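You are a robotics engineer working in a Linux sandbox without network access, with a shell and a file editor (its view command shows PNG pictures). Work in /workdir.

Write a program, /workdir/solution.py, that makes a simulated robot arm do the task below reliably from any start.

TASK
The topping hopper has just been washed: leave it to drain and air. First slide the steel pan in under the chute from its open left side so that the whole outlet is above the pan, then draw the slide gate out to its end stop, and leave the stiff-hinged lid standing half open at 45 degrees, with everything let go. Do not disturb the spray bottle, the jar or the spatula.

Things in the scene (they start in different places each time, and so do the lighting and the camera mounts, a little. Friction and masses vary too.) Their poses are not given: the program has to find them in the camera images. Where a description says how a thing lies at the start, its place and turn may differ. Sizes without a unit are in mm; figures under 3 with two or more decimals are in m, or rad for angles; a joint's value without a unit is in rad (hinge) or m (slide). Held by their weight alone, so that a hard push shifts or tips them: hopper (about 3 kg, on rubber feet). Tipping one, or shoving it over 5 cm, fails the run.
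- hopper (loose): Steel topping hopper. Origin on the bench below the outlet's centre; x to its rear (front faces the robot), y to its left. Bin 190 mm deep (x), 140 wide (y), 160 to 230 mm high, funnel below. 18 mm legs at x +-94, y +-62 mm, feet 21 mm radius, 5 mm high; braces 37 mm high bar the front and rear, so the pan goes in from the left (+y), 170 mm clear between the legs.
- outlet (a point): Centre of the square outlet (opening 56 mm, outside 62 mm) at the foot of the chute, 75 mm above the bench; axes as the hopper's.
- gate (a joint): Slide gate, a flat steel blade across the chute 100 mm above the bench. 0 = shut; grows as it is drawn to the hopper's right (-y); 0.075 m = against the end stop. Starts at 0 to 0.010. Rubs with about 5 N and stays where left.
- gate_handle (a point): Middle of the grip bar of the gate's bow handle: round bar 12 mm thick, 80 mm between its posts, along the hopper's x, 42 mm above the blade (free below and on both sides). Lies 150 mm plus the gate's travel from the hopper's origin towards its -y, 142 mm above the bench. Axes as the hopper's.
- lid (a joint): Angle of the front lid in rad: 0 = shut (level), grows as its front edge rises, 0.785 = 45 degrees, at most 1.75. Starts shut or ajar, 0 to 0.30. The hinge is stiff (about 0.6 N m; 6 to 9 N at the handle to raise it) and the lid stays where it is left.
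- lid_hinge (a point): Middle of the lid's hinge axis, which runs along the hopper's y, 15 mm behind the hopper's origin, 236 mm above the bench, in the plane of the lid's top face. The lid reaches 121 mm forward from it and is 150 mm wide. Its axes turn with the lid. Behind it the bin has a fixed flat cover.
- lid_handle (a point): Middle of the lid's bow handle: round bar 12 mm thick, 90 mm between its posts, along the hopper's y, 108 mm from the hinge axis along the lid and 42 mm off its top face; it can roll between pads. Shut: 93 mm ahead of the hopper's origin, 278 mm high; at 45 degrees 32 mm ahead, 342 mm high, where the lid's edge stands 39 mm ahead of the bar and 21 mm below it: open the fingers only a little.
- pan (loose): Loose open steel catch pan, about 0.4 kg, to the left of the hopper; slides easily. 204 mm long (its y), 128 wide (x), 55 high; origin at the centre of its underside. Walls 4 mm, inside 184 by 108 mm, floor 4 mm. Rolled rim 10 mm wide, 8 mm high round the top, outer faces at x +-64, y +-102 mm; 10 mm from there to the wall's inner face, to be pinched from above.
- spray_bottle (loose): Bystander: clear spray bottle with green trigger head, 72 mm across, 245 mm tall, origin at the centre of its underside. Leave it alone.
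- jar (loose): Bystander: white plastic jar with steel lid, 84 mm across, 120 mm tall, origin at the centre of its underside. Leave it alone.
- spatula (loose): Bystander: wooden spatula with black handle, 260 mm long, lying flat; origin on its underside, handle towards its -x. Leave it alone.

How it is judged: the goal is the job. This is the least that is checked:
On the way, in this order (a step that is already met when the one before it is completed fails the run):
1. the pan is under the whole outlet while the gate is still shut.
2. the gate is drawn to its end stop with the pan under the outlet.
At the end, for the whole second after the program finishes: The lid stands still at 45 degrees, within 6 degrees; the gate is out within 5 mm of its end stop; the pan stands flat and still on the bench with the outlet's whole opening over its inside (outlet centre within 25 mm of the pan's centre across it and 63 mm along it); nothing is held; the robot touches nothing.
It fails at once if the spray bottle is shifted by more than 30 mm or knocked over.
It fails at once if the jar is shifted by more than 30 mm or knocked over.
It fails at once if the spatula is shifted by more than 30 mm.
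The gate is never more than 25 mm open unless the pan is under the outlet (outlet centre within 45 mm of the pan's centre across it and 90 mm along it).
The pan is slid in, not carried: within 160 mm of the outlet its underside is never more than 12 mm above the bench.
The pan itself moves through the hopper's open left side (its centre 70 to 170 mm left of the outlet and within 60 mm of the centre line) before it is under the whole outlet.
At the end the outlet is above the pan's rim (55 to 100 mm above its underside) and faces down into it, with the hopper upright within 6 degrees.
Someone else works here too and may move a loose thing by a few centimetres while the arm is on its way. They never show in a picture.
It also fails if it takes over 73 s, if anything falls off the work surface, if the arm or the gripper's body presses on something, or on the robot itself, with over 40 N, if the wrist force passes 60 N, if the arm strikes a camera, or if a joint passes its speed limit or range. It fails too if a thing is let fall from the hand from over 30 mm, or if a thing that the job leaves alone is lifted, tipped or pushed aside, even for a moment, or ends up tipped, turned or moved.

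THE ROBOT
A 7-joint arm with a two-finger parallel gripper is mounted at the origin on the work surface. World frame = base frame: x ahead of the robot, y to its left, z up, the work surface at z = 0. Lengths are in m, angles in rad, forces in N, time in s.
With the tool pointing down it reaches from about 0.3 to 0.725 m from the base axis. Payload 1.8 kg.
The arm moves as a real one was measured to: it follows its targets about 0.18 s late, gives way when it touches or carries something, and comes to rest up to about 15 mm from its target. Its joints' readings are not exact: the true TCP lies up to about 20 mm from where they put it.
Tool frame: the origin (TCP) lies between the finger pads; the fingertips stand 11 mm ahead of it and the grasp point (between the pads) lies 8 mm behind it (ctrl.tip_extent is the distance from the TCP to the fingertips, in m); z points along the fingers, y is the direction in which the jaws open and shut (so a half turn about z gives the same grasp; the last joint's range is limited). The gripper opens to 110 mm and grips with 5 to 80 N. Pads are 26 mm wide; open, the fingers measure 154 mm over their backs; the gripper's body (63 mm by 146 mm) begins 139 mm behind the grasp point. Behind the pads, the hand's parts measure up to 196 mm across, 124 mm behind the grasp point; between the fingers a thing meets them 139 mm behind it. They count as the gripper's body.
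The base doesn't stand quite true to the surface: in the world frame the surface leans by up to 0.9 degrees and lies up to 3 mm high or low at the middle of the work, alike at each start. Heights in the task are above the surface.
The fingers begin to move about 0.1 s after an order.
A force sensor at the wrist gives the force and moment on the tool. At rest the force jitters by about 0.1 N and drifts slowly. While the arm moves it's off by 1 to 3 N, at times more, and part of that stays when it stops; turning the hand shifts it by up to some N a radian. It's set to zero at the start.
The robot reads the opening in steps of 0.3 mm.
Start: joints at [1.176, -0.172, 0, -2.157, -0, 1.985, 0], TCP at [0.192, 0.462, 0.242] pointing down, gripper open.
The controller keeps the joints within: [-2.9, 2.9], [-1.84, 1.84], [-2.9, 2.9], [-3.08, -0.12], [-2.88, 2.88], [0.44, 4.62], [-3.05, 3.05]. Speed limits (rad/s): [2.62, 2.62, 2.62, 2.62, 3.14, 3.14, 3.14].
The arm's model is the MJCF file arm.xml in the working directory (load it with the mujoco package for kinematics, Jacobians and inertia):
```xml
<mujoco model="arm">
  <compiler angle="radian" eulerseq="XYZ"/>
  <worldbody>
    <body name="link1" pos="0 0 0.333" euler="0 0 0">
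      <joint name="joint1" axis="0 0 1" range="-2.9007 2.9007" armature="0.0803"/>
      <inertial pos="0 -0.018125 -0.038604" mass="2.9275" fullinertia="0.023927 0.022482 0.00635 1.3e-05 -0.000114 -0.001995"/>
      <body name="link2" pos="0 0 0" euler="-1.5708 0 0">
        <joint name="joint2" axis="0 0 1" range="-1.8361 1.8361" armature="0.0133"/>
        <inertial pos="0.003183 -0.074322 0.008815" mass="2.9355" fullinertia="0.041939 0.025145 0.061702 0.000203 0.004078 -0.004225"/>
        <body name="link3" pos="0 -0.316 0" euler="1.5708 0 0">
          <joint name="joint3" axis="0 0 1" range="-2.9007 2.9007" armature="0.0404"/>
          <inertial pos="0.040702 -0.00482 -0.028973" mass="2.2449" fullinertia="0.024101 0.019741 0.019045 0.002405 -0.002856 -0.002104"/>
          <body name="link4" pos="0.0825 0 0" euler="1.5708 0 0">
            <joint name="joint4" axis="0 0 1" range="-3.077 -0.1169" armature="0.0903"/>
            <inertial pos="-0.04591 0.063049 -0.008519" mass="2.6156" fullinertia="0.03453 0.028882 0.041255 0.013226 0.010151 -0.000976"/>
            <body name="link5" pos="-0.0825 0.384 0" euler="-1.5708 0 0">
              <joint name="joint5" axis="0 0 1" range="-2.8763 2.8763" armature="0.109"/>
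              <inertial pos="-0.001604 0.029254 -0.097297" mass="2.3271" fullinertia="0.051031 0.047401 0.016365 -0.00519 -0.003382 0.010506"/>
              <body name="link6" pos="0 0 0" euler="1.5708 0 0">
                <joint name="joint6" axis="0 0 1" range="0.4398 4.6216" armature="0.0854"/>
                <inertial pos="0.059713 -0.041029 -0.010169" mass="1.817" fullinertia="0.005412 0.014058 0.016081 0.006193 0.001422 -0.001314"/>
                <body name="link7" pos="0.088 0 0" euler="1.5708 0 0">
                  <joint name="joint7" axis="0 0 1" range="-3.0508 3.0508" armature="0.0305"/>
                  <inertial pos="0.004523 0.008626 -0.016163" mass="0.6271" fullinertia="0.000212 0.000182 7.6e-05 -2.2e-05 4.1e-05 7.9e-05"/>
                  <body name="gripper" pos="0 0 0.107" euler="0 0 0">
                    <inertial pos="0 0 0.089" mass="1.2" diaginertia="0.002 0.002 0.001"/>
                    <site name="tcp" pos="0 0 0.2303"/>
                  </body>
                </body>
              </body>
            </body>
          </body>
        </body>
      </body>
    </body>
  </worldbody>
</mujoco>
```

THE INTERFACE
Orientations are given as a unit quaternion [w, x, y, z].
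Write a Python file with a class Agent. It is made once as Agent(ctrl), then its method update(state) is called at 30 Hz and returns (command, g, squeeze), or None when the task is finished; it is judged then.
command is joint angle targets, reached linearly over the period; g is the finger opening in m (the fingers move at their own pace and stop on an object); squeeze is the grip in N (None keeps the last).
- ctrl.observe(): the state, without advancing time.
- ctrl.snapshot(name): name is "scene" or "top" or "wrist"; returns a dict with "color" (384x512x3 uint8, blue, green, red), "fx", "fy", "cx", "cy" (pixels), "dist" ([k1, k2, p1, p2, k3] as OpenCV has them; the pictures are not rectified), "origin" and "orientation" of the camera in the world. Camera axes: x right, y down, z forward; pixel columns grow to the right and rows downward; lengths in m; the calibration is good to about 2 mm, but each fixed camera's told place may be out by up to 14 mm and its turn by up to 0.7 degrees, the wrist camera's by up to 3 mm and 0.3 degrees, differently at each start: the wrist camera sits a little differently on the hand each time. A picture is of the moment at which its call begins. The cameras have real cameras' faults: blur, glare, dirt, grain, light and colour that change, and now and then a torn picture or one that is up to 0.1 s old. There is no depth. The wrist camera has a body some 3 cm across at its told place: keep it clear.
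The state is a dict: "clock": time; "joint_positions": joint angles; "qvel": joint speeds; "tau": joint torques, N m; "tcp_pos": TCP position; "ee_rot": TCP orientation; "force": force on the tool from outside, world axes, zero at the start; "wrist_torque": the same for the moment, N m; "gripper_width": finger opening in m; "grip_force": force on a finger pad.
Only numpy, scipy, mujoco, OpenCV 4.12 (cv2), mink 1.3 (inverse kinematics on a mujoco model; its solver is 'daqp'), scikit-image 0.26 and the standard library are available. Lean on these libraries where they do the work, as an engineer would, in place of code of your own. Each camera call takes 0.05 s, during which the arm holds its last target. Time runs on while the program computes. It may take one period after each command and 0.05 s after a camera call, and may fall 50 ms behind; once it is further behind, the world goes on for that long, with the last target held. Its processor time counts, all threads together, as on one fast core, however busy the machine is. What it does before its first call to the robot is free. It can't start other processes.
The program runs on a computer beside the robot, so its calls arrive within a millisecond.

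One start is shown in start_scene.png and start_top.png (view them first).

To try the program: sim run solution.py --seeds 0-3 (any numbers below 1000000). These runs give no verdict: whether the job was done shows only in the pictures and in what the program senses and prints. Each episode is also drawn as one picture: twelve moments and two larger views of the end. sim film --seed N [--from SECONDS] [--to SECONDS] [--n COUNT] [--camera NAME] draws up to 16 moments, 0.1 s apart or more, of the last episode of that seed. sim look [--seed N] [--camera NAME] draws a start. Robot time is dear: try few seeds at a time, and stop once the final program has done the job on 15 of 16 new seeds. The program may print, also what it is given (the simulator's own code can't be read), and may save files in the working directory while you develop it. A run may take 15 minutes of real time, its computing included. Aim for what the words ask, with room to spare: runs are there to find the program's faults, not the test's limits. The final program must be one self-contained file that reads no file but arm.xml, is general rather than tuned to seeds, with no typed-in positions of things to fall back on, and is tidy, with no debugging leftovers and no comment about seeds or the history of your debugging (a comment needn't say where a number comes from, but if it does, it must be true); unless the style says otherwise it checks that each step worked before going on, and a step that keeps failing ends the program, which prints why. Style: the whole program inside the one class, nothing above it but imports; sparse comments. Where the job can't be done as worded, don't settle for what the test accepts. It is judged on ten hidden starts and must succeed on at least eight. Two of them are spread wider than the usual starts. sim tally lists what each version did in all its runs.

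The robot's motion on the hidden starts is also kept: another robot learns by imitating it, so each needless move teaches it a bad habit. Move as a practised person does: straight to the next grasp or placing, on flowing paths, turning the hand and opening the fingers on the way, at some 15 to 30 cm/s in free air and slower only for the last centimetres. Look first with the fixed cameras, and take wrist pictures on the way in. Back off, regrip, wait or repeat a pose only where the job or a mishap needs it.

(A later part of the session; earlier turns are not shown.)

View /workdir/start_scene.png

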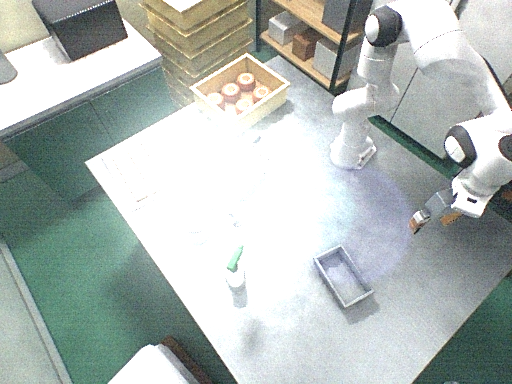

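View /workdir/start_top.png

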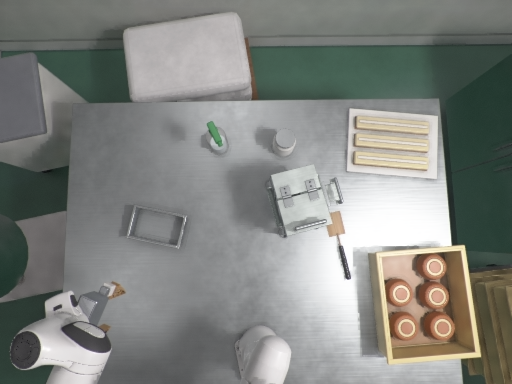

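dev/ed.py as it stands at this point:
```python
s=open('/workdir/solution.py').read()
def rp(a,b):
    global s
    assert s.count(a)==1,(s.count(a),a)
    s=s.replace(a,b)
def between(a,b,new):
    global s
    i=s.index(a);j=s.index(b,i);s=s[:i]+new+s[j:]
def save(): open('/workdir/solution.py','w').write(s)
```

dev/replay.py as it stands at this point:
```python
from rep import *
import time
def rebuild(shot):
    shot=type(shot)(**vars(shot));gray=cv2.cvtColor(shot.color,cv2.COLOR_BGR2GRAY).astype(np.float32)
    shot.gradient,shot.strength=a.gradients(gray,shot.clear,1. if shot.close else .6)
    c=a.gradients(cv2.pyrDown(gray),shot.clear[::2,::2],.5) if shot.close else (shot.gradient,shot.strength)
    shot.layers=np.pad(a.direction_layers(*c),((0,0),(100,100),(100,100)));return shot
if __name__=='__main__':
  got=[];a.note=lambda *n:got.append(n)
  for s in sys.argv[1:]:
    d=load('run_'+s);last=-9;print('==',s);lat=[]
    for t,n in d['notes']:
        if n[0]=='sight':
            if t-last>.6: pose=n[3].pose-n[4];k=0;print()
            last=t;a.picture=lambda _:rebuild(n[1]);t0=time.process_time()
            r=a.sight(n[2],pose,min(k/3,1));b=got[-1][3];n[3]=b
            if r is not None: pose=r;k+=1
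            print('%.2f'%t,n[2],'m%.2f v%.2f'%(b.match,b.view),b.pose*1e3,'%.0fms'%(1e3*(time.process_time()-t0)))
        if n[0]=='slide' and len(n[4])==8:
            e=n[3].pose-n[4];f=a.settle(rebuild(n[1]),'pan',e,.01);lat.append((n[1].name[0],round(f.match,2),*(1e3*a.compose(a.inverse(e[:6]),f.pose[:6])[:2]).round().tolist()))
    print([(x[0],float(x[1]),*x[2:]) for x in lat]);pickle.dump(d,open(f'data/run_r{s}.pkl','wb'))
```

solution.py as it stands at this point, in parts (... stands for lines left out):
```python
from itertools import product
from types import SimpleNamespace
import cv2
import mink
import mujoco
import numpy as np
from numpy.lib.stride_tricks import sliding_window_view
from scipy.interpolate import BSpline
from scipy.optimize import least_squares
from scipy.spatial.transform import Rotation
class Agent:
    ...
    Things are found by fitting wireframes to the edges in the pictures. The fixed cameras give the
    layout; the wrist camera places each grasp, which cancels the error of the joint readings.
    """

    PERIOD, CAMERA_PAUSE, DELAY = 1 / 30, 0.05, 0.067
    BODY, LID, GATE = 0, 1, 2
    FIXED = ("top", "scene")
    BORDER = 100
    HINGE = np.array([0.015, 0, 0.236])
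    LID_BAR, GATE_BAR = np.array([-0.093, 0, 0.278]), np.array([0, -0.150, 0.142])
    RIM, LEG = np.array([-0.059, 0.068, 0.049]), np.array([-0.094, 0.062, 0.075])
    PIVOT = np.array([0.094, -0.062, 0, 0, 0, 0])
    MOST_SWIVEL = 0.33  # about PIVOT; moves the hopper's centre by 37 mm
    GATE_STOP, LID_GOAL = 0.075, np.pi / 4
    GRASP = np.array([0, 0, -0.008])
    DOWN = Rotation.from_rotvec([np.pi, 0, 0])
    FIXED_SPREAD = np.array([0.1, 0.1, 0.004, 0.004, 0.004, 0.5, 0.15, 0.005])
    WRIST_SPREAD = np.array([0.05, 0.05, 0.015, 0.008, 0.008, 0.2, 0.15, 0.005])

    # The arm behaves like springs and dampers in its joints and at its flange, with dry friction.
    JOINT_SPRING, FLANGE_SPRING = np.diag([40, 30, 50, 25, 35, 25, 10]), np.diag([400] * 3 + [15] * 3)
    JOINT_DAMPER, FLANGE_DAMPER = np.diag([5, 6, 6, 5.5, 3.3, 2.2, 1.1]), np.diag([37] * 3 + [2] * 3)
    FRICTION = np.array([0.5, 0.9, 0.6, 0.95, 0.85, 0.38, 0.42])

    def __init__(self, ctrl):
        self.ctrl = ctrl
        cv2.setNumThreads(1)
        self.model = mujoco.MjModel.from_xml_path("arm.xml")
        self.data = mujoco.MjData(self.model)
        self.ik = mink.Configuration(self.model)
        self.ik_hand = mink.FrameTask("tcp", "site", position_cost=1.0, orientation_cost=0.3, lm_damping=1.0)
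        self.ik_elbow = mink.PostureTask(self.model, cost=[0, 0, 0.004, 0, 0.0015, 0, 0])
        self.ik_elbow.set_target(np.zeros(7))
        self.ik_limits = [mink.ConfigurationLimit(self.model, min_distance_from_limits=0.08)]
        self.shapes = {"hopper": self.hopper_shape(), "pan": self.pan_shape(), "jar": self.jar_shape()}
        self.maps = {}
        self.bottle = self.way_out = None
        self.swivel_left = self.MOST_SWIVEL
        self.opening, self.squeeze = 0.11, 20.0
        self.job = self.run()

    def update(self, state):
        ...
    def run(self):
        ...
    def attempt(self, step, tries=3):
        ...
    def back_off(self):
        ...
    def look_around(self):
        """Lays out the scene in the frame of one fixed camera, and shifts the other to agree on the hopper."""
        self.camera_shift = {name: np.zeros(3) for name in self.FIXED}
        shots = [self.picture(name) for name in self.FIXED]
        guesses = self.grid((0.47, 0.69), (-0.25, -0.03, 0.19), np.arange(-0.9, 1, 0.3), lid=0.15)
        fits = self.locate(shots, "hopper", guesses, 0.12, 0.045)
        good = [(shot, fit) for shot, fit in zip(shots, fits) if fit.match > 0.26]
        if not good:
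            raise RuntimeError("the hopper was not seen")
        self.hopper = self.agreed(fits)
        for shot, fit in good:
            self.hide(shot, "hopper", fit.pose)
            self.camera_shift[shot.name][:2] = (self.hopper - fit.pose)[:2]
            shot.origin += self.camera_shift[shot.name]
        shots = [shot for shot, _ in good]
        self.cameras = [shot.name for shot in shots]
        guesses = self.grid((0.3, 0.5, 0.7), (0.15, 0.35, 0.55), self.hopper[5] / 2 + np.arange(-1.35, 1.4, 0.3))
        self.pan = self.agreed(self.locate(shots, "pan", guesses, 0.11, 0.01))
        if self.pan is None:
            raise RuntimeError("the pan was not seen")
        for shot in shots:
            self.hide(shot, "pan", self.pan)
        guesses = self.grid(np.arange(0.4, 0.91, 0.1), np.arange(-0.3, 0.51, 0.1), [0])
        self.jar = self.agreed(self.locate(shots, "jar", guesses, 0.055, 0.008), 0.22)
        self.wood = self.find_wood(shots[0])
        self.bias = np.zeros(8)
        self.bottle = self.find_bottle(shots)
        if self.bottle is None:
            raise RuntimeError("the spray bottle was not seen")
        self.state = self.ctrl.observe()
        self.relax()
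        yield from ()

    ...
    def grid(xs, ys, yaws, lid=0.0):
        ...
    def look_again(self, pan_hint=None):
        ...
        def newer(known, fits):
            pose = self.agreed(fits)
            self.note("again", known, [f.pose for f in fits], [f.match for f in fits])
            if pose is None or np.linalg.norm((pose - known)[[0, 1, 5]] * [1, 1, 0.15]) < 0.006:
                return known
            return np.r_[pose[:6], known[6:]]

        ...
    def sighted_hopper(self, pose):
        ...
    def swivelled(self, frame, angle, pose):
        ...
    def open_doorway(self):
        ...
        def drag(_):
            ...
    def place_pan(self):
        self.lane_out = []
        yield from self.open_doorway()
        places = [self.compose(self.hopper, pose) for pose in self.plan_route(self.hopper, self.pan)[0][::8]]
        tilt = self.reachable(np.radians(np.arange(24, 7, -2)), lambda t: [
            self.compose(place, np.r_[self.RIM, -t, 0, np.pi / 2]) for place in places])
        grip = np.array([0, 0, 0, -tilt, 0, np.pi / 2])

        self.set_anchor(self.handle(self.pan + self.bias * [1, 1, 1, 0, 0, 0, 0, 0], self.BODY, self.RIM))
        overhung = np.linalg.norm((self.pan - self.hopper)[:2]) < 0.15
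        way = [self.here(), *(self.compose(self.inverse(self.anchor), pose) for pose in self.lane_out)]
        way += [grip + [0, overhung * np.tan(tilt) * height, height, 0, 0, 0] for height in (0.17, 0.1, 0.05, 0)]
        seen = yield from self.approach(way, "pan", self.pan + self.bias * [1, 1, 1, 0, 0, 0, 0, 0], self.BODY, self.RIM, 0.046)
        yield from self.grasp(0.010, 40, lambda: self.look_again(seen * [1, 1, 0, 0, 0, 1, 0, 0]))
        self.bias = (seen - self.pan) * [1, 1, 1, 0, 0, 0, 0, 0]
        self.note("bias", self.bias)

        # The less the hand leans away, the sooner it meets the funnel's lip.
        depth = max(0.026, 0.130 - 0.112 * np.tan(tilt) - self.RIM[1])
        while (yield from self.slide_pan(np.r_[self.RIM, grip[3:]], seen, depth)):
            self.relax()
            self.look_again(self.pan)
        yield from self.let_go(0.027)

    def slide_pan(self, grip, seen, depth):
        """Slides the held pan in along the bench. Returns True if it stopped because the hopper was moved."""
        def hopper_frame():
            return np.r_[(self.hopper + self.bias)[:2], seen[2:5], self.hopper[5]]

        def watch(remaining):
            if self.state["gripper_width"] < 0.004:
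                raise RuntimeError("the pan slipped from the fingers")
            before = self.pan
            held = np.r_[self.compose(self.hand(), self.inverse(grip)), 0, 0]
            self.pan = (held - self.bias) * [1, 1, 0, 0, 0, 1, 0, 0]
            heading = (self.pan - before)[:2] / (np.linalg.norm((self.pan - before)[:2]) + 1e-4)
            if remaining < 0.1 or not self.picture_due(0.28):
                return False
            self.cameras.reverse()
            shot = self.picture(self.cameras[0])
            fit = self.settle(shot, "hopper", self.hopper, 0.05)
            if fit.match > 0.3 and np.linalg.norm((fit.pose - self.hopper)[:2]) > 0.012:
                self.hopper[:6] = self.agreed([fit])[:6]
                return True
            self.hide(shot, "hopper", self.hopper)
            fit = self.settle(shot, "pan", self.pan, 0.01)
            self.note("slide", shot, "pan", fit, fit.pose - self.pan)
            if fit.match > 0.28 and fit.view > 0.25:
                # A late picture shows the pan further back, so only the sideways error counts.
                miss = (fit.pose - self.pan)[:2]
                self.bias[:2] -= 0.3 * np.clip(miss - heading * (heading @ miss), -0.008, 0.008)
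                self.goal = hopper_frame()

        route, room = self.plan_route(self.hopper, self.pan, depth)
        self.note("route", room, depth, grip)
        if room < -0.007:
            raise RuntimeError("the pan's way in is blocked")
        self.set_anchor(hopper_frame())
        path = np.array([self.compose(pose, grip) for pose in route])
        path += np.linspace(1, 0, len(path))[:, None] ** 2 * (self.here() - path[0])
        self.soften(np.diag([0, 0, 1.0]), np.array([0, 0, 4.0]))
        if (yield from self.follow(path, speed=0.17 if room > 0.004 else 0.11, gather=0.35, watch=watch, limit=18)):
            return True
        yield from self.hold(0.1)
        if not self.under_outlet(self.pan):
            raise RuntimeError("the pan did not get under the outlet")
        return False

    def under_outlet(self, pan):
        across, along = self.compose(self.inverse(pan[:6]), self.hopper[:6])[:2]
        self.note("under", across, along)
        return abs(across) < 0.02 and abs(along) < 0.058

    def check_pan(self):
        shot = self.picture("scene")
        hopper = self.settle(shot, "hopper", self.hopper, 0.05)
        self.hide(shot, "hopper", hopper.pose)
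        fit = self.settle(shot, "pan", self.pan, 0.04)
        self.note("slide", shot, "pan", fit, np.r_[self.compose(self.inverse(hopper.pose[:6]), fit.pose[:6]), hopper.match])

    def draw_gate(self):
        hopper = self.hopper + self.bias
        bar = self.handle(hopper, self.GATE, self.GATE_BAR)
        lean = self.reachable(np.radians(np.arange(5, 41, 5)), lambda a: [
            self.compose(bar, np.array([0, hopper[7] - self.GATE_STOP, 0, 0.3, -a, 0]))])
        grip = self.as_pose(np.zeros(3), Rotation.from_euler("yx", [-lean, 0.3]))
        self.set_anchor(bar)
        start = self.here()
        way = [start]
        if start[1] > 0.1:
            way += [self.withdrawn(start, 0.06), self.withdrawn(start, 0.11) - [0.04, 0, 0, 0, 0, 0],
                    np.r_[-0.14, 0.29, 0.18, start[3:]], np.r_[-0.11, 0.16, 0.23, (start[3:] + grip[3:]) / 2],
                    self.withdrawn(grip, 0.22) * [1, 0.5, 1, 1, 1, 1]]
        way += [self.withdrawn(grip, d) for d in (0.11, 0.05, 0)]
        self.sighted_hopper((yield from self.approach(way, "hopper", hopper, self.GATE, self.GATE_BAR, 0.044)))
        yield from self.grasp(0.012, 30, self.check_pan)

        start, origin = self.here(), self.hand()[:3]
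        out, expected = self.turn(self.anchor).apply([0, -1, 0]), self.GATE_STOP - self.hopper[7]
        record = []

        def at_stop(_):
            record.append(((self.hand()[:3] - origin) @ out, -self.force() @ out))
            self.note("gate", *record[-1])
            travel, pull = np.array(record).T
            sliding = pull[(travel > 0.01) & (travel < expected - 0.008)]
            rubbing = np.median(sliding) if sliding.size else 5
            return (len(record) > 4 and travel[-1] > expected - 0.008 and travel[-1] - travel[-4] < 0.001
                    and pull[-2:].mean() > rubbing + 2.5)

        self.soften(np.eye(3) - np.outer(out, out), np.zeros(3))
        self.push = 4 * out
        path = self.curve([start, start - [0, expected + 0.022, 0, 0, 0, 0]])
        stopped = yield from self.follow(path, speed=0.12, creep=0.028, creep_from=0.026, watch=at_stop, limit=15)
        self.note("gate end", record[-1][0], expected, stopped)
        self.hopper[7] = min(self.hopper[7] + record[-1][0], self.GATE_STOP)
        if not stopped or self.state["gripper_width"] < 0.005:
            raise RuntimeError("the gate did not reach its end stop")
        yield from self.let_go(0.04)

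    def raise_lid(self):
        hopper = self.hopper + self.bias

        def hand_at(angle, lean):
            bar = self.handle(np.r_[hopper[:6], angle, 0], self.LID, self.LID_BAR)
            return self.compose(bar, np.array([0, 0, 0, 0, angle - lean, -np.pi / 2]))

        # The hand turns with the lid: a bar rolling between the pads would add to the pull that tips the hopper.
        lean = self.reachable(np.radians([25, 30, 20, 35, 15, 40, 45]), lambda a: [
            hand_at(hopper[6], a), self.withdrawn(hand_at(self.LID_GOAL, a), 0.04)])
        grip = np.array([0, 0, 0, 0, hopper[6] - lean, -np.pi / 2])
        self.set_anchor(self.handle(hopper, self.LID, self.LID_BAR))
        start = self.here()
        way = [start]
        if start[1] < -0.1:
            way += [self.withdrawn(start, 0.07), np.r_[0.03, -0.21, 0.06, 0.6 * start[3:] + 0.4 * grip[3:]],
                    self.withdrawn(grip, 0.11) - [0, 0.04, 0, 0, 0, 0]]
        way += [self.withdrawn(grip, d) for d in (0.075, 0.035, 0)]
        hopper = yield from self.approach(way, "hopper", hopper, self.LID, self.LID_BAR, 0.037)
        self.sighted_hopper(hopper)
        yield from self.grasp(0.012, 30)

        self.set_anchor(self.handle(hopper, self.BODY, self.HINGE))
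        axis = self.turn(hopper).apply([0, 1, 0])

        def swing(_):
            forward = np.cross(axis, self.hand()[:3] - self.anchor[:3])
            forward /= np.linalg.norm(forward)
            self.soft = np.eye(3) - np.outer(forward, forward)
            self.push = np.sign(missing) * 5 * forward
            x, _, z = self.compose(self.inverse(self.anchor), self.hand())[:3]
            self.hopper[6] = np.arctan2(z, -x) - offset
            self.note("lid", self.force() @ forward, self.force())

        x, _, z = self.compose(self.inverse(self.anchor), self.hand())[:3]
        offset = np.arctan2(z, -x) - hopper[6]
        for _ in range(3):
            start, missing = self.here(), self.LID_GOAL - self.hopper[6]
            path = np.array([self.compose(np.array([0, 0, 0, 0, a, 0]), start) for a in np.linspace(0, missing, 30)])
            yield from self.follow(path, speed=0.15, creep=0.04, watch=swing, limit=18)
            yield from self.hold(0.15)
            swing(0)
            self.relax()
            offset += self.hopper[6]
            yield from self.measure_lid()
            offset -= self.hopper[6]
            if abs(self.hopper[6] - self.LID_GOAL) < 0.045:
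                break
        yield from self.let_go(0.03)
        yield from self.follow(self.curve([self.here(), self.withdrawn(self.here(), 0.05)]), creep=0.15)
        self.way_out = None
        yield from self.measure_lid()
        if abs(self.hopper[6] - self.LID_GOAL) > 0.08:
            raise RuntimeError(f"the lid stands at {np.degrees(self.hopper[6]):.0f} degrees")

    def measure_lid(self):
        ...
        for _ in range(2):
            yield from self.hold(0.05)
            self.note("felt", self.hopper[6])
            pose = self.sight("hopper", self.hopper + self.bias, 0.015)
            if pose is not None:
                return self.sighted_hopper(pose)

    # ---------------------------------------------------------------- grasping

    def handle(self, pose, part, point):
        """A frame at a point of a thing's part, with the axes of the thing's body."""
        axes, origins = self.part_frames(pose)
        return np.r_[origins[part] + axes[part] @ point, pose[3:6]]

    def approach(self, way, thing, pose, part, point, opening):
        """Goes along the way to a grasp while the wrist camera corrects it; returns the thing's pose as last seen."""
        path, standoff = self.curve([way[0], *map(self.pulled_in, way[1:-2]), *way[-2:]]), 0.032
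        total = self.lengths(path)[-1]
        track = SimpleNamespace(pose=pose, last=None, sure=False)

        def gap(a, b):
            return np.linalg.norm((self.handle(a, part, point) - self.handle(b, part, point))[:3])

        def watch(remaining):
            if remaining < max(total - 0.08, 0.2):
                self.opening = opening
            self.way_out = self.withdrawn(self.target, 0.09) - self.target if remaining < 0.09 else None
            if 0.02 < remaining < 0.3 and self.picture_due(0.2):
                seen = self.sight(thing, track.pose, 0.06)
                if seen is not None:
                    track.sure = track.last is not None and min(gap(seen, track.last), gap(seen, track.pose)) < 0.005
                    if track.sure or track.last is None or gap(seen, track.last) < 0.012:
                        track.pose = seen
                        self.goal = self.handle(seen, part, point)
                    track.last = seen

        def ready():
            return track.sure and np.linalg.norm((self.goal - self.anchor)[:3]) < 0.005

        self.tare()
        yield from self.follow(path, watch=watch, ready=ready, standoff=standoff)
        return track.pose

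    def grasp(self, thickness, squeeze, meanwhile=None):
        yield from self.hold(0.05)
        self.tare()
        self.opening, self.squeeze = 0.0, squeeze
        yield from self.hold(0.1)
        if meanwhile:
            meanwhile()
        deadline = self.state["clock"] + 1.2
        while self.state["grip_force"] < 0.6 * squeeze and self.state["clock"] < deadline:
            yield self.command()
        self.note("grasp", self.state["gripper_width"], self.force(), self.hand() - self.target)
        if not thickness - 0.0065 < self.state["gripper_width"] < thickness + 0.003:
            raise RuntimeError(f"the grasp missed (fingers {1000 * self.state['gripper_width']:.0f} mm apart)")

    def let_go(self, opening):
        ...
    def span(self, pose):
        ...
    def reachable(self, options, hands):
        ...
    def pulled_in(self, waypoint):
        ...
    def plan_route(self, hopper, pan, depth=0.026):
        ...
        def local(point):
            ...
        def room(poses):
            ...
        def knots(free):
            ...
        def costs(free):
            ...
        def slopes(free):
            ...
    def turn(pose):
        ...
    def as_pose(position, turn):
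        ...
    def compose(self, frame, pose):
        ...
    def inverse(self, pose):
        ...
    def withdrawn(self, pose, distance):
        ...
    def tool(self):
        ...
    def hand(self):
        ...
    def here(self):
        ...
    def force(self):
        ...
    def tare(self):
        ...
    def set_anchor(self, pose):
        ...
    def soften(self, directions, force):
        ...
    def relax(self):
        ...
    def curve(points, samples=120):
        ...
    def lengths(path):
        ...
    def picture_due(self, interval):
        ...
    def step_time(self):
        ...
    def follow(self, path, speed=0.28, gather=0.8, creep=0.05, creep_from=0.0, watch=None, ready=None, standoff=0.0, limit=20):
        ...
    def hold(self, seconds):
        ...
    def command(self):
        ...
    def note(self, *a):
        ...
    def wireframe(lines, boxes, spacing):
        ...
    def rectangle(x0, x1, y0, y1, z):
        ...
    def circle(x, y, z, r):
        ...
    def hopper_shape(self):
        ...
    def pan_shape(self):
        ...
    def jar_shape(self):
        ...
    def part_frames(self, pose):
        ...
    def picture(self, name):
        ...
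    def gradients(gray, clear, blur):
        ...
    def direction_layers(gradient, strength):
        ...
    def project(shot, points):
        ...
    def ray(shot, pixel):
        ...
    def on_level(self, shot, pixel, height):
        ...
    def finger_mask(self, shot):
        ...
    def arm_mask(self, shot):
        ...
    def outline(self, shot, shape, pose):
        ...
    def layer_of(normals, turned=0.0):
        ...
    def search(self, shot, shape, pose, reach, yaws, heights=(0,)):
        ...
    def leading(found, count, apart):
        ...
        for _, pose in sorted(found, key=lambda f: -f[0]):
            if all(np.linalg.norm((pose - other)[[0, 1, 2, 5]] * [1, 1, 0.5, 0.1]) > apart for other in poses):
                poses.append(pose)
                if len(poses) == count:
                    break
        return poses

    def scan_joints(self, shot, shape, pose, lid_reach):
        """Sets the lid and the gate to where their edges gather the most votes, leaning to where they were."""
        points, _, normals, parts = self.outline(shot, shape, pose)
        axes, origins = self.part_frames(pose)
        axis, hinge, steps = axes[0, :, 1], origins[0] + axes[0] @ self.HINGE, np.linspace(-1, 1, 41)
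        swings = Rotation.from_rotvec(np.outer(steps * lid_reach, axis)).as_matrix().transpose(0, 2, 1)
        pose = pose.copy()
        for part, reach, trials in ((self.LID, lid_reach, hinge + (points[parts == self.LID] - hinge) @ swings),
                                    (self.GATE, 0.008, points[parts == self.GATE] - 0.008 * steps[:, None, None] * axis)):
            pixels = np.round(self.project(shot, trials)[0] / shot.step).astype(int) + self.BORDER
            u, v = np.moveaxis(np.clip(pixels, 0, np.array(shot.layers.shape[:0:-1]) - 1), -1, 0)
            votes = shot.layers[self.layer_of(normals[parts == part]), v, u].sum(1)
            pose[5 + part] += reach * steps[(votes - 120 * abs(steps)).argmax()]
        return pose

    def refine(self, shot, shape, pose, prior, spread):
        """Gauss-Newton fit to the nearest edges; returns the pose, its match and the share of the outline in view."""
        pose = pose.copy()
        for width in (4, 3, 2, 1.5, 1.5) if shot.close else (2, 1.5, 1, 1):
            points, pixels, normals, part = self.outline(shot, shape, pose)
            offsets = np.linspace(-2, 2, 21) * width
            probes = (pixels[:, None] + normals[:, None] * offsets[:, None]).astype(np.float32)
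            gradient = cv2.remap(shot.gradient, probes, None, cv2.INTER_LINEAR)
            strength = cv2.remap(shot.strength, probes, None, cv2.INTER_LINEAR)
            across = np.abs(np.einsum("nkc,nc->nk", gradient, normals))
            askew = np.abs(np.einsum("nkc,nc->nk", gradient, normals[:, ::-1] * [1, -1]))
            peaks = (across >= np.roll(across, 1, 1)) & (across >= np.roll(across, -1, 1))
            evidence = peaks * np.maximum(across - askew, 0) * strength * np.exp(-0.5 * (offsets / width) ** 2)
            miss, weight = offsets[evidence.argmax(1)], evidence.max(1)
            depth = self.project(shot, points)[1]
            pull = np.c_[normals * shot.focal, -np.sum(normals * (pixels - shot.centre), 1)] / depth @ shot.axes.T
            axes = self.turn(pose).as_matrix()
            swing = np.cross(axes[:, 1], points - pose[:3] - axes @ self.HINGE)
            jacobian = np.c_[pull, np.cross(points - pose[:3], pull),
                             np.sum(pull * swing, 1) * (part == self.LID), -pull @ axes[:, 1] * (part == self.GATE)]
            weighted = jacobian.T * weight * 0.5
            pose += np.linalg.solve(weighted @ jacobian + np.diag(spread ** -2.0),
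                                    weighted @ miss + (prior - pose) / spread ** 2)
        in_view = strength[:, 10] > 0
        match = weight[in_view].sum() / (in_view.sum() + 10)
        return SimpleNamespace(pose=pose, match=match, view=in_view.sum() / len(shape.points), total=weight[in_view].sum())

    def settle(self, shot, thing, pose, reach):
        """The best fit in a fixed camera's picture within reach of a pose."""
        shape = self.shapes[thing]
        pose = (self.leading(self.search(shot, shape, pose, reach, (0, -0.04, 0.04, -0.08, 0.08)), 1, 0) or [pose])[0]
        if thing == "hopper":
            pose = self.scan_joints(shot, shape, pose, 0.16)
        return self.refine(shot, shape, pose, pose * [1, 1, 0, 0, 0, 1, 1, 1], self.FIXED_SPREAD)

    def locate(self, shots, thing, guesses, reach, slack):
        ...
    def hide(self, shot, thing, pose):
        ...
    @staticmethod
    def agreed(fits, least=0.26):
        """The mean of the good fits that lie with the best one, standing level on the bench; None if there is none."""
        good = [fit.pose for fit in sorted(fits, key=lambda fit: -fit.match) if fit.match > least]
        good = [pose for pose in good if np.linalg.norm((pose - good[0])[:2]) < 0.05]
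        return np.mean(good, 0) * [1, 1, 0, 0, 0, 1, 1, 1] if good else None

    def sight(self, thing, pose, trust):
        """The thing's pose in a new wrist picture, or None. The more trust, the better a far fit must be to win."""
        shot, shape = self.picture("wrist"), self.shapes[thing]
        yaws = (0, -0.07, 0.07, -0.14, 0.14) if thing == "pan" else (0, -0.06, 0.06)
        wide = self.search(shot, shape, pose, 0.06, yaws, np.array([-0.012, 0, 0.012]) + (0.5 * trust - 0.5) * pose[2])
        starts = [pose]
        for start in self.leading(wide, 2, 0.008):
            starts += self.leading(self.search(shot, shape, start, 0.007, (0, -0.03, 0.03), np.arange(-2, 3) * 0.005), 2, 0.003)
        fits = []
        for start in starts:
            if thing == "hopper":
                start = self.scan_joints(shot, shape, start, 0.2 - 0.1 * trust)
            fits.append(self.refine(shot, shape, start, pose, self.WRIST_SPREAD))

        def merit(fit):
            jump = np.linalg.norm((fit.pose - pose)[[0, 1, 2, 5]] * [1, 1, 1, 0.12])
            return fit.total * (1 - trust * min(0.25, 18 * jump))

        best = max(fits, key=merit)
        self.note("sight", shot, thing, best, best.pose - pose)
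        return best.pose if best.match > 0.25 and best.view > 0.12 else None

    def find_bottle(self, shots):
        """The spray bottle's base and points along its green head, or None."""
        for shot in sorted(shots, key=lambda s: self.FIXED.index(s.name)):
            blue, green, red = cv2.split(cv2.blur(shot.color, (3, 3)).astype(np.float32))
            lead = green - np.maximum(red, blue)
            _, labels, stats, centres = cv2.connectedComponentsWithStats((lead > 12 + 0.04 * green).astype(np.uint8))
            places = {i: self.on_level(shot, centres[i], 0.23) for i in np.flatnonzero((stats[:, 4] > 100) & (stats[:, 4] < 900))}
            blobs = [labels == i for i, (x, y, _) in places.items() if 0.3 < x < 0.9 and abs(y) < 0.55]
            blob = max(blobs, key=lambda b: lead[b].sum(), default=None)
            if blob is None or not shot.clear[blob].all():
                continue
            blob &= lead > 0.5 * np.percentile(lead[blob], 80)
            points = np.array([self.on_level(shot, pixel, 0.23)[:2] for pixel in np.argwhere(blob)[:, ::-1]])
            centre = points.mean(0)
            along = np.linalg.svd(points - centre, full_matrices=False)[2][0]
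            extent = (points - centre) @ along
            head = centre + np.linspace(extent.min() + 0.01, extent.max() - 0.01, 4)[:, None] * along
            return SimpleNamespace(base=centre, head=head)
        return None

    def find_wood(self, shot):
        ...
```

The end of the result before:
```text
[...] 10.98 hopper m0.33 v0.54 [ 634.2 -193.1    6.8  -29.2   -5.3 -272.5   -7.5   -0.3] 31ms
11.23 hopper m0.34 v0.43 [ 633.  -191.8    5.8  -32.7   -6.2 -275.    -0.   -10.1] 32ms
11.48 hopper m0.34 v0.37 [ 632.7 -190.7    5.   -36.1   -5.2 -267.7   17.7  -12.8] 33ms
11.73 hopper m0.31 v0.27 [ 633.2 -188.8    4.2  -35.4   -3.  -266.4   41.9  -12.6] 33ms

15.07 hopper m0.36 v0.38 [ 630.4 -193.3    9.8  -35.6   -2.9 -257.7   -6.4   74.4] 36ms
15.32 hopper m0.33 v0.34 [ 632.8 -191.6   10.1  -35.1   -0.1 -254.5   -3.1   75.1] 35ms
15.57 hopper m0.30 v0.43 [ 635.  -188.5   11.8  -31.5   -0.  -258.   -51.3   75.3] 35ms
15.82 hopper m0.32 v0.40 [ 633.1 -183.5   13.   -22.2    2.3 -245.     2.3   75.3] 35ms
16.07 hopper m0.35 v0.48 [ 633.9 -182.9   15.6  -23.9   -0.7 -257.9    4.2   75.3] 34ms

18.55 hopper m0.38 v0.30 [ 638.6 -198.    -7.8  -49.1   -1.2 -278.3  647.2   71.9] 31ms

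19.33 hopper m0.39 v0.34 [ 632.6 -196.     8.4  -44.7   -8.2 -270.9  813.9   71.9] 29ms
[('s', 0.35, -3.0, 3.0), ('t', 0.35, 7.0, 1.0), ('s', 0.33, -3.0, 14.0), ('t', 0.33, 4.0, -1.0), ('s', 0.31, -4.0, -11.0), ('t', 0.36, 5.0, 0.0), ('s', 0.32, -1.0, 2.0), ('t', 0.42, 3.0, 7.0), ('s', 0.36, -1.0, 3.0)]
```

```bash
cd /workdir/dev; python - <<'E'
from ed import *
between("    def scan_joints(","    def refine(",'''    def joint_votes(self, shot, pose, part):
        """How well the edges support each value that the lid or the gate can start at."""
        points, _, normals, parts = self.outline(shot, self.shapes["hopper"], pose)
        axes, origins = self.part_frames(pose)
        axis, hinge = axes[0, :, 1], origins[0] + axes[0] @ self.HINGE
        changes = np.outer(self.START_VALUES[part] - pose[5 + part], axis)
        if part == self.LID:
            trials = hinge + (points[parts == part] - hinge) @ Rotation.from_rotvec(-changes).as_matrix()
        else:
            trials = points[parts == part] - changes[:, None]
        pixels = np.round(self.project(shot, trials)[0] / shot.step).astype(int) + self.BORDER
        u, v = np.moveaxis(np.clip(pixels, 0, np.array(shot.layers.shape[:0:-1]) - 1), -1, 0)
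        return shot.layers[self.layer_of(normals[parts == part]), v, u].sum(1)

    def vote_on_joints(self, shot, pose):
        """Highlights on the round bars mislead single pictures, so untouched joints are settled by a running tally."""
        pose = pose.copy()
        for part, tally in self.tallies.items():
            tally += self.joint_votes(shot, pose, part)
            pose[5 + part] = self.START_VALUES[part][tally.argmax()]
        return pose

''')
rp("    BORDER = 100\n","    BORDER = 100\n    START_VALUES = {LID: np.linspace(0, 0.33, 34), GATE: np.linspace(0, 0.011, 12)}\n")
rp("        self.bottle = self.way_out = None\n","        self.tallies = {part: np.zeros(len(values)) for part, values in self.START_VALUES.items()}\n        self.bottle = self.way_out = None\n")
rp('''        if thing == "hopper":
            pose = self.scan_joints(shot, shape, pose, 0.16)
''','''        if thing == "hopper" and self.LID in self.tallies:
            pose = np.r_[pose[:6], self.START_VALUES[self.LID][self.joint_votes(shot, pose, self.LID).argmax()], pose[7]]
''')
rp("        for shot, fit in good:\n","        for shot, fit in good:\n            self.hopper[6:] = self.vote_on_joints(shot, fit.pose)[6:]\n")
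between("    def sight(","    def find_bottle",'''    def sight(self, thing, pose, trust, level):
        """The thing's pose in a new wrist picture, or None. The more trust, the better a far fit must be to win."""
        shot, shape = self.picture("wrist"), self.shapes[thing]
        yaws = (0, -0.07, 0.07, -0.14, 0.14) if thing == "pan" else (0, -0.06, 0.06)
        wide = self.search(shot, shape, pose, 0.06, yaws, level - pose[2] + np.array([-0.012, 0, 0.012]))
        starts = [pose]
        for start in self.leading(wide, 3, 0.008):
            starts += self.leading(self.search(shot, shape, start, 0.007, (0, -0.03, 0.03), np.arange(-2, 3) * 0.005), 2, 0.003)

        def merit(fit):
            jump = np.linalg.norm((fit.pose - pose)[[0, 1, 2, 5]] * [1, 1, 1, 0.12])
            return fit.total * (1 - trust * min(0.25, 18 * jump) - (abs(fit.pose[2] - level) / 0.05) ** 2)

        best = max((self.refine(shot, shape, start, pose, self.WRIST_SPREAD) for start in starts), key=merit)
        good = best.match > 0.25 and best.view > 0.12
        if good and thing == "hopper":
            voted = self.vote_on_joints(shot, best.pose)
            best = self.refine(shot, shape, voted, voted, self.WRIST_SPREAD)
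        self.note("sight", shot, thing, best, best.pose - pose)
        return best.pose if good else None

''')
rp("0.008, 0.008, 0.2, 0.15, 0.005])","0.008, 0.008, 0.05, 0.001, 0.0001])")
rp("track = SimpleNamespace(pose=pose, last=None, sure=False)","track = SimpleNamespace(pose=pose, last=None, sure=False, trust=0.0)")
rp('''self.sight(thing, track.pose, 0.06)
''','''self.sight(thing, track.pose, track.trust, pose[2])
''')
rp('''                    track.last = seen
''','''                    track.last, track.trust = seen, min(track.trust + 0.5, 1) if track.sure else 0.3
''')
rp('''        deadline = self.state["clock"] + 1.2
''','''        deadline = self.state["clock"] + 1.2
''')
# slide
between("        self.bias = (seen - self.pan) * [1, 1, 1","    def under_outlet",'''
        # The less the hand leans away, the sooner it meets the funnel's lip.
        depth = max(0.026, 0.130 - 0.112 * np.tan(tilt) - self.RIM[1])
        grip[:3] = self.RIM
        for _ in range(4):
            if not (yield from self.slide_pan(grip, seen, depth)):
                break
            yield from self.hold(0.1)
            self.relax()
            self.look_again()
        if not self.under_outlet(self.pan, self.hopper):
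            raise RuntimeError("the pan did not get under the outlet")
        yield from self.let_go(0.027)

    def slide_pan(self, grip, seen, depth):
        """Slides the held pan in along the bench. Returns True if cut short by a bump or by the hopper being moved."""
        def held():
            return np.r_[self.compose(self.hand(), self.inverse(grip)), 0, 0]

        def hopper_frame():
            return np.r_[(self.hopper + self.bias)[:2], seen[2:5], self.hopper[5]]

        def hopper_moved():
            self.cameras.reverse()
            shot = self.picture(self.cameras[0])
            fit = self.settle(shot, "hopper", self.hopper, 0.05)
            self.note("again", self.hopper, [fit.pose], [fit.match])
            moved = fit.match > 0.27 and np.linalg.norm((fit.pose - self.hopper)[:2]) > 0.009
            if moved:
                self.hopper[:6] = self.agreed([fit])[:6]
            return moved, shot

        def watch(remaining):
            if self.state["gripper_width"] < 0.003:
                raise RuntimeError("the pan slipped from the fingers")
            before, self.pan = self.pan, (held() - self.bias) * self.FLAT
            if np.linalg.norm(self.force()[:2]) > 10:
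                return True
            if remaining < 0.03 or not self.picture_due(0.25):
                return False
            moved, shot = hopper_moved()
            if moved or remaining < 0.1:
                return moved
            self.hide(shot, "hopper", self.hopper)
            fit = self.settle(shot, "pan", self.pan, 0.008)
            self.note("slide", shot, "pan", fit, fit.pose - self.pan)
            if fit.match > 0.28 and fit.view > 0.3:
                # A late picture shows the pan further back, so only the sideways error counts.
                heading = (self.pan - before)[:2] / (np.linalg.norm((self.pan - before)[:2]) + 1e-4)
                miss = (fit.pose - self.pan)[:2]
                self.bias[:2] -= 0.3 * np.clip(miss - heading * (heading @ miss), -0.008, 0.008)
                self.goal = hopper_frame()
            return False

        self.bias = np.r_[(held() - self.pan)[:2], seen[2], np.zeros(5)]
        route, room = self.plan_route(self.hopper, held() - self.bias, depth)
        self.note("route", room, depth, grip, self.bias)
        if room < -0.007:
            raise RuntimeError("the pan's way in is blocked")
        self.set_anchor(hopper_frame())
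        path = np.array([self.compose(pose, grip) for pose in route])
        path += np.linspace(1, 0, len(path))[:, None] ** 2 * (self.here() - path[0])
        self.soften(np.diag([0, 0, 1.0]), np.array([0, 0, 4.0]))
        if (yield from self.follow(path, speed=0.17 if room > 0.004 else 0.11, gather=0.35, watch=watch, limit=25)):
            return True
        yield from self.hold(0.03)
        return hopper_moved()[0]

''')
rp("def under_outlet(self, pan):","def under_outlet(self, pan, hopper):")
rp("self.inverse(pan[:6]), self.hopper[:6])","self.inverse(pan[:6]), hopper[:6])")
import ed
ed.s=ed.s.replace("[1, 1, 0, 0, 0, 1, 0, 0]","self.FLAT").replace("self.bias * [1, 1, 1, 0, 0, 0, 0, 0]","self.bias * self.SHIFT")
rp("    BORDER = 100\n","    BORDER = 100\n    FLAT, SHIFT = np.array([1, 1, 0, 0, 0, 1, 0, 0]), np.array([1, 1, 1, 0, 0, 0, 0, 0])\n")
rp('''            if pose is None or np.linalg.norm((pose - known)[[0, 1, 5]] * [1, 1, 0.15]) < 0.006:''','''            shifts = [np.linalg.norm((fit.pose - known)[[0, 1, 5]] * [1, 1, 0.15]) for fit in fits if fit.match > 0.26]
            if min(shifts, default=0) < 0.005:''')
rp("        yield from self.grasp(0.012, 30, self.check_pan)\n","        yield from self.grasp(0.012, 30, self.check_pan)\n        self.tallies.pop(self.GATE, None)\n        self.relax()\n")
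rp("travel < expected - 0.008)]","travel < expected - 0.012)]")
rp("travel[-1] > expected - 0.008","travel[-1] > expected - 0.012")
rp('''        self.hopper[7] = min(self.hopper[7] + record[-1][0], self.GATE_STOP)
''','''        self.hopper[7] = self.GATE_STOP if stopped else min(self.hopper[7] + record[-1][0], self.GATE_STOP)
''')
between("        self.set_anchor(self.handle(hopper, self.BODY, self.HINGE))","    # ---------------------------------------------------------------- grasping",'''        self.tallies.pop(self.LID, None)
        self.relax()
        axis = self.turn(hopper).apply([0, 1, 0])

        def swing(_):
            forward = np.cross(axis, self.hand()[:3] - self.anchor[:3])
            forward /= np.linalg.norm(forward)
            self.soft = np.eye(3) - np.outer(forward, forward)
            self.push = np.sign(missing) * 5 * forward
            self.feel_lid()
            self.note("lid", self.force() @ forward, self.force())

        self.feel_lid()
        for _ in range(3):
            self.set_anchor(self.handle(self.hopper + self.bias, self.BODY, self.HINGE))
            start, missing = self.here(), self.LID_GOAL - self.hopper[6]
            path = np.array([self.compose(np.array([0, 0, 0, 0, a, 0]), start) for a in np.linspace(0, missing, 30)])
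            yield from self.follow(path, speed=0.15, creep=0.04, watch=swing, limit=18)
            yield from self.hold(0.15)
            self.relax()
            yield from self.hold(0.05)
            self.feel_lid()
            self.note("felt", self.hopper[6])
            self.look_at_lid()
            self.feel_lid()
            self.note("felt", self.hopper[6])
            if abs(self.hopper[6] - self.LID_GOAL) < 0.05:
                break
        if self.state["gripper_width"] < 0.005:
            raise RuntimeError("the lid's handle slipped from the fingers")
        yield from self.let_go(0.03)
        yield from self.follow(self.curve([self.here(), self.withdrawn(self.here(), 0.05)]), creep=0.15)
        self.way_out = None
        yield from self.hold(0.15)
        self.look_at_lid()
        if abs(self.hopper[6] - self.LID_GOAL) > 0.085:
            raise RuntimeError(f"the lid stands at {np.degrees(self.hopper[6]):.0f} degrees")

    def feel_lid(self):
        """Takes the lid's angle to be the one that puts its bar midway between the pads."""
        hand, hopper = self.hand(), self.hopper + self.bias
        bar, hinge = self.handle(hopper, self.LID, self.LID_BAR)[:3], self.handle(hopper, self.BODY, self.HINGE)[:3]
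        jaws = self.turn(hand).apply([0, 1, 0])
        self.hopper[6] += jaws @ (hand[:3] - bar) / (jaws @ np.cross(self.turn(hopper).apply([0, 1, 0]), bar - hinge))

    def look_at_lid(self):
        """Without a clear wrist picture, the angle last felt stands."""
        hopper = self.hopper + self.bias
        pose = self.sight("hopper", hopper, 1, hopper[2], lid_spread=0.1)
        if pose is not None:
            self.sighted_hopper(pose)

''')
rp("def sight(self, thing, pose, trust, level):","def sight(self, thing, pose, trust, level, lid_spread=0.001):")
rp("        best = max((self.refine(shot, shape, start, pose, self.WRIST_SPREAD) for","        spread = np.r_[self.WRIST_SPREAD, lid_spread, 0.0001]\n        best = max((self.refine(shot, shape, start, pose, spread) for")
rp("voted, voted, self.WRIST_SPREAD)","voted, voted, spread)")
rp("0.05, 0.001, 0.0001])","0.05])")
save()
s=open('replay.py').read()
s=s.replace("print('==',s);","print('==',s);a.tallies={p:np.zeros(len(v)) for p,v in a.START_VALUES.items()};")
s=s.replace("pose=n[3].pose-n[4];k=0;print()","""
                pose=n[3].pose-n[4];k=0;z=pose[2];print()
                if pose[7]>.05: a.tallies.pop(2,0);pose[7]=.075
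                if pose[6]>.5: a.tallies.pop(1,0)""").replace("min(k/3,1))","min(k/3,1),z,.1 if pose[6]>.5 else .001)").replace("print([(x[0]","([(x[0]")
open('replay.py','w').write(s)
E
export OMP_NUM_THREADS=1; python replay.py 0 1 2 4 5
```

```text
== 0

1.68 pan m0.29 v0.54 [609.2 330.5 -11.4 -12.2  -5.9 147.4   0.    0. ] 36ms
1.93 pan m0.32 v0.59 [611.4 340.5  -5.2 -33.7   8.  147.4   0.    0. ] 33ms
2.18 pan m0.44 v0.44 [610.5 327.6 -10.5 -33.2   8.8 150.7   0.    0. ] 33ms
2.43 pan m0.39 v0.56 [609.  334.1 -13.9 -42.9   3.7 152.3   0.    0. ] 32ms
2.68 pan m0.35 v0.52 [608.6 334.2  -7.5 -48.5  -0.4 146.3   0.    0. ] 32ms

9.08 hopper m0.37 v0.49 [ 512.3 -124.3    7.9   22.6   -8.4   82.7  140.     7. ] 44ms
9.33 hopper m0.30 v0.52 [ 511.6 -133.3    6.   -15.8  -10.7   81.   150.     6. ] 41ms
9.58 hopper m0.34 v0.43 [ 508.5 -133.1    3.1  -27.1   -5.6   81.4  150.    11. ] 43ms
9.83 hopper m0.33 v0.35 [ 508.  -132.3    3.5  -29.2   -6.3   89.8  150.    11. ] 44ms
10.08 hopper m0.30 v0.26 [ 507.9 -130.7    1.3  -35.4   -4.5   94.4  150.    11. ] 46ms
10.33 hopper m0.30 v0.26 [ 508.1 -131.5    3.1  -36.    -6.3   96.   150.    11. ] 47ms
10.58 hopper m0.32 v0.25 [ 508.  -130.8    2.1  -35.9   -2.3   89.2  150.    11. ] 45ms

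12.48 hopper m0.33 v0.24 [ 507.1 -133.8    4.8  -35.5   -6.6   95.   150.    11. ] 43ms
12.73 hopper m0.33 v0.26 [ 508.1 -130.5   -0.3  -45.1   -4.8   91.2  150.    11. ] 43ms
12.98 hopper m0.29 v0.25 [ 508.1 -131.3   -5.8  -58.3   -5.    93.4  150.    11. ] 43ms

16.28 hopper m0.31 v0.39 [ 510.1 -133.8    5.8  -36.9   -7.1   91.4  150.    75. ] 41ms
16.53 hopper m0.33 v0.43 [ 511.3 -128.1   12.5  -26.1   -4.6   59.4  150.    75. ] 42ms
16.78 hopper m0.30 v0.43 [ 511.7 -130.6   11.   -27.4   -7.    91.   150.    75. ] 42ms
17.03 hopper m0.33 v0.39 [ 512.6 -129.6   13.5  -29.7   -7.2   93.2  150.1   75. ] 41ms
17.28 hopper m0.36 v0.44 [ 514.4 -129.6   14.   -34.9  -10.3   82.6  150.1   75. ] 43ms
17.53 hopper m0.37 v0.42 [ 515.3 -128.6   14.   -33.9  -12.3   85.9  150.1   75. ] 43ms

19.62 hopper m0.37 v0.29 [ 518.9 -135.1   11.8  -46.7  -26.3   78.2  865.    75. ] 39ms

20.40 hopper m0.38 v0.35 [ 518.5 -137.5    7.1  -56.6  -23.1   77.3  817.5   75. ] 40ms
== 1

2.68 hopper m0.21 v0.10 [694.7 -33.1   3.1   0.1  -0.5 -97.5 179.1  -0.3] 38ms
2.93 hopper m0.27 v0.16 [ 697.4  -40.8   -6.6    6.7   -9.8 -123.7    0.     0. ] 43ms
3.18 hopper m0.28 v0.25 [ 695.9  -33.8    2.1    9.4  -13.8 -103.7    0.     0. ] 42ms
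3.43 hopper m0.33 v0.27 [694.4 -30.1   2.   12.2 -11.2 -95.    0.    0. ] 43ms
3.68 hopper m0.32 v0.24 [693.1 -29.3   8.8   6.5  -9.  -92.8   0.    0. ] 43ms
3.93 hopper m0.31 v0.23 [691.9 -29.1  13.2   1.7  -8.5 -90.3   0.1   0. ] 42ms
4.18 hopper m0.33 v0.23 [691.8 -29.   13.3  -0.8  -8.3 -89.4   0.1   0. ] 42ms

8.23 pan m0.46 v0.55 [519.3 221.    8.   -3.6   2.7 -51.2   0.    0. ] 31ms
8.48 pan m0.49 v0.49 [520.8 219.4   8.6  -9.9  -0.6 -49.9   0.    0. ] 31ms
8.73 pan m0.44 v0.57 [522.1 219.3   9.2  -9.3  -2.5 -53.8   0.    0. ] 33ms
8.98 pan m0.41 v0.55 [522.3 218.1   9.3  -6.6   4.7 -56.1   0.    0. ] 32ms
9.23 pan m0.36 v0.44 [521.1 221.   11.4  -2.2  -7.8 -53.7   0.    0. ] 32ms

14.98 hopper m0.33 v0.50 [667.9 -60.9  13.2  23.6   4.7  61.7  40.1   8. ] 40ms
15.23 hopper m0.26 v0.54 [668.4 -71.3  10.4 -21.2   6.6  26.2  60.    8. ] 42ms
15.48 hopper m0.30 v0.50 [669.3 -71.6   7.2 -29.8 -10.4  56.5  80.    8. ] 42ms
15.73 hopper m0.34 v0.35 [668.1 -69.7   5.  -36.7  -6.9  66.2  80.    2. ] 43ms
15.98 hopper m0.30 v0.27 [668.4 -68.6   3.1 -42.4  -7.   71.2  80.    2. ] 43ms

19.45 hopper m0.34 v0.36 [673.5 -66.7  14.7 -28.   -8.9  37.8  60.   75. ] 43ms
19.70 hopper m0.33 v0.33 [671.3 -69.2  11.6 -32.3  -2.3  73.   89.9  75. ] 44ms
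19.95 hopper m0.28 v0.44 [671.3 -67.6  14.3 -32.9   8.6  77.2 150.1  75. ] 42ms
20.20 hopper m0.30 v0.44 [670.2 -66.1  18.3 -28.8  10.3  81.2  90.   75. ] 43ms
20.45 hopper m0.30 v0.48 [673.5 -65.4  15.  -34.1  12.6  72.4 150.1  75. ] 43ms
20.70 hopper m0.32 v0.44 [672.4 -63.6  19.2 -29.1  10.1  77.   90.1  75. ] 42ms

23.05 hopper m0.39 v0.29 [676.5 -71.4  11.6 -39.1  -7.   65.7 893.1  75. ] 38ms

23.73 hopper m0.35 v0.29 [674.7 -72.   12.2 -41.7  -7.1  74.1 753.1  75. ] 39ms

24.52 hopper m0.36 v0.37 [674.7 -70.8  13.4 -33.3  -7.   59.  780.   75. ] 39ms
== 2

1.54 pan m0.41 v0.42 [ 537.2  338.1    8.9   -2.2   -8.1 -326.     0.     0. ] 33ms
1.79 pan m0.42 v0.64 [ 537.3  335.5    7.7   -4.4  -17.8 -330.1    0.     0. ] 32ms
2.04 pan m0.40 v0.51 [ 535.3  335.2    8.6   -0.2  -12.1 -328.7    0.     0. ] 32ms
2.29 pan m0.35 v0.50 [ 534.6  336.1    9.3   -1.8  -19.4 -307.     0.     0. ] 33ms
2.54 pan m0.32 v0.46 [ 533.4  335.5    7.9    0.6  -21.8 -311.6    0.     0. ] 34ms
2.79 pan m0.36 v0.40 [ 532.5  335.8   11.   -10.1  -20.1 -311.1    0.     0. ] 32ms

8.72 hopper m0.33 v0.49 [595.9 -24.9  11.3   5.6  -1.9  93.4  70.1   2. ] 42ms
8.97 hopper m0.32 v0.55 [596.5 -29.4   4.9 -31.9 -12.4  85.8  69.9   2. ] 42ms
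9.22 hopper m0.36 v0.43 [594.4 -27.5   5.4 -26.2 -11.9  94.2  70.    8. ] 44ms
9.47 hopper m0.33 v0.36 [593.3 -26.    4.6 -29.3 -12.5  99.5  70.    8. ] 44ms
9.72 hopper m0.29 v0.27 [593.4 -24.8   3.9 -31.8 -18.7 107.7  70.    8. ] 45ms
9.97 hopper m0.30 v0.25 [593.7 -24.2   3.5 -31.  -22.2 113.8  70.    8. ] 44ms

13.44 hopper m0.30 v0.39 [598.9 -19.2   1.4 -46.9 -19.6  48.5  69.9  75. ] 43ms
13.69 hopper m0.39 v0.41 [596.  -25.9   7.4 -37.4 -13.9 103.2  70.   75. ] 44ms
13.94 hopper m0.35 v0.44 [594.9 -22.7   2.7 -39.2   3.3 103.4  70.   75. ] 47ms
14.19 hopper m0.37 v0.39 [597.3 -19.5  11.9 -24.5  -6.9 101.2  69.9  75. ] 47ms
14.44 hopper m0.38 v0.45 [599.2 -17.5  12.3 -22.9 -11.5 103.   70.1  75. ] 47ms

16.79 hopper m0.42 v0.30 [601.8 -22.7   4.9 -33.9 -21.4  89.4 842.7  75. ] 43ms

17.88 hopper m0.41 v0.32 [600.4 -24.    1.3 -38.5 -18.6  83.5 802.4  75. ] 42ms
== 4

1.52 pan m0.33 v0.40 [ 559.4  373.2  -11.6    4.2    4.  -228.4    0.     0. ] 34ms
1.77 pan m0.41 v0.62 [ 540.5  384.8   11.5    9.2    5.2 -239.9    0.     0. ] 35ms
2.02 pan m0.47 v0.56 [ 540.9  382.2    9.3    7.2    5.5 -235.5    0.     0. ] 37ms
2.27 pan m0.46 v0.54 [ 540.1  380.5    7.2    6.7    7.7 -232.3    0.     0. ] 37ms
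2.52 pan m0.40 v0.54 [ 538.7  381.2    7.8    4.4   12.3 -229.4    0.     0. ] 37ms

8.99 hopper m0.35 v0.52 [516.5 -98.7   6.8 -27.5 -17.  -74.  279.9   3. ] 43ms
9.24 hopper m0.33 v0.51 [ 513.  -101.5    5.9  -36.3  -10.1  -81.1  289.9    3. ] 43ms
9.49 hopper m0.35 v0.38 [510.  -99.2   4.4 -31.9  -5.3 -74.8 290.    3. ] 44ms
9.74 hopper m0.33 v0.32 [510.3 -97.1   6.6 -26.4  -6.5 -68.9 290.    3. ] 44ms

13.59 hopper m0.34 v0.44 [513.1 -96.8   5.3 -27.3 -14.5 -71.5 260.   75. ] 42ms
13.84 hopper m0.35 v0.48 [514.6 -95.    6.3 -23.  -13.1 -81.  259.9  75. ] 43ms
14.07 hopper m0.35 v0.46 [518.  -91.8   6.4 -16.4 -19.6 -84.2 259.9  75. ] 45ms
14.32 hopper m0.33 v0.43 [516.5 -95.5   8.8 -33.2  -5.1 -83.5 260.   75. ] 46ms

16.64 hopper m0.39 v0.28 [517.8 -98.9   4.4 -42.6 -18.1 -79.8 791.1  75. ] 42ms

17.49 hopper m0.42 v0.35 [517.5 -99.4   5.3 -44.5 -18.2 -82.3 797.5  75. ] 41ms
== 5

1.65 pan m0.31 v0.44 [ 593.3  353.    -7.2   -1.3    4.6 -354.     0.     0. ] 35ms
1.90 pan m0.34 v0.60 [ 588.3  352.3   -6.3    5.    17.  -330.2    0.     0. ] 35ms
2.15 pan m0.46 v0.49 [ 596.4  353.4  -13.1   -9.4   16.  -333.3    0.     0. ] 35ms
2.40 pan m0.43 v0.55 [ 588.6  356.9    8.9  -16.6   14.  -339.1    0.     0. ] 36ms
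2.65 pan m0.41 v0.45 [ 584.8  358.    11.4  -28.4    0.3 -318.     0.     0. ] 35ms
2.90 pan m0.39 v0.35 [ 585.4  360.6   12.1  -27.7  -14.4 -315.2    0.     0. ] 36ms
3.15 pan m0.41 v0.37 [ 585.1  359.4   10.6  -27.9  -22.4 -323.4    0.     0. ] 35ms
3.40 pan m0.43 v0.39 [ 585.   358.4   12.3  -44.9  -18.7 -319.8    0.     0. ] 35ms
3.65 pan m0.40 v0.37 [ 584.8  358.1   12.9  -52.9  -18.1 -321.6    0.     0. ] 35ms
3.90 pan m0.41 v0.36 [ 585.2  357.7   14.   -58.7  -16.5 -316.4    0.     0. ] 36ms

10.73 hopper m0.35 v0.46 [ 634.4 -193.2    9.7  -29.2   -4.6 -264.4   20.    11. ] 44ms
10.98 hopper m0.33 v0.54 [ 634.7 -193.9    5.7  -34.4   -7.6 -269.3   19.9   -0. ] 45ms
11.23 hopper m0.34 v0.42 [ 633.1 -192.1    5.3  -33.6   -6.8 -265.5   20.    11. ] 45ms
11.48 hopper m0.34 v0.34 [ 632.4 -191.     5.4  -35.3   -5.8 -262.3   20.    11. ] 46ms
11.73 hopper m0.32 v0.26 [ 633.  -189.1    4.1  -36.7    2.4 -265.5   20.    11. ] 47ms

15.07 hopper m0.35 v0.38 [ 630.8 -192.8    9.3  -34.5   -3.9 -257.3   10.    75. ] 50ms
15.32 hopper m0.34 v0.33 [ 632.8 -191.3   11.1  -33.2   -9.1 -253.2   10.    75. ] 48ms
15.57 hopper m0.29 v0.43 [ 635.4 -188.7   11.6  -32.3   -7.  -255.7   19.9   75. ] 47ms
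15.82 hopper m0.33 v0.40 [ 633.7 -183.4   13.7  -21.9   -4.2 -244.8   19.9   75. ] 48ms
16.07 hopper m0.37 v0.46 [ 636.6 -183.8   16.3  -27.7  -16.1 -259.4   20.    75. ] 49ms

18.55 hopper m0.38 v0.28 [ 633.8 -196.3    8.3  -47.   -10.5 -269.8  811.8   75. ] 43ms

19.33 hopper m0.39 v0.34 [ 632.1 -196.5    8.4  -47.    -6.6 -267.8  814.5   75. ] 43ms
```

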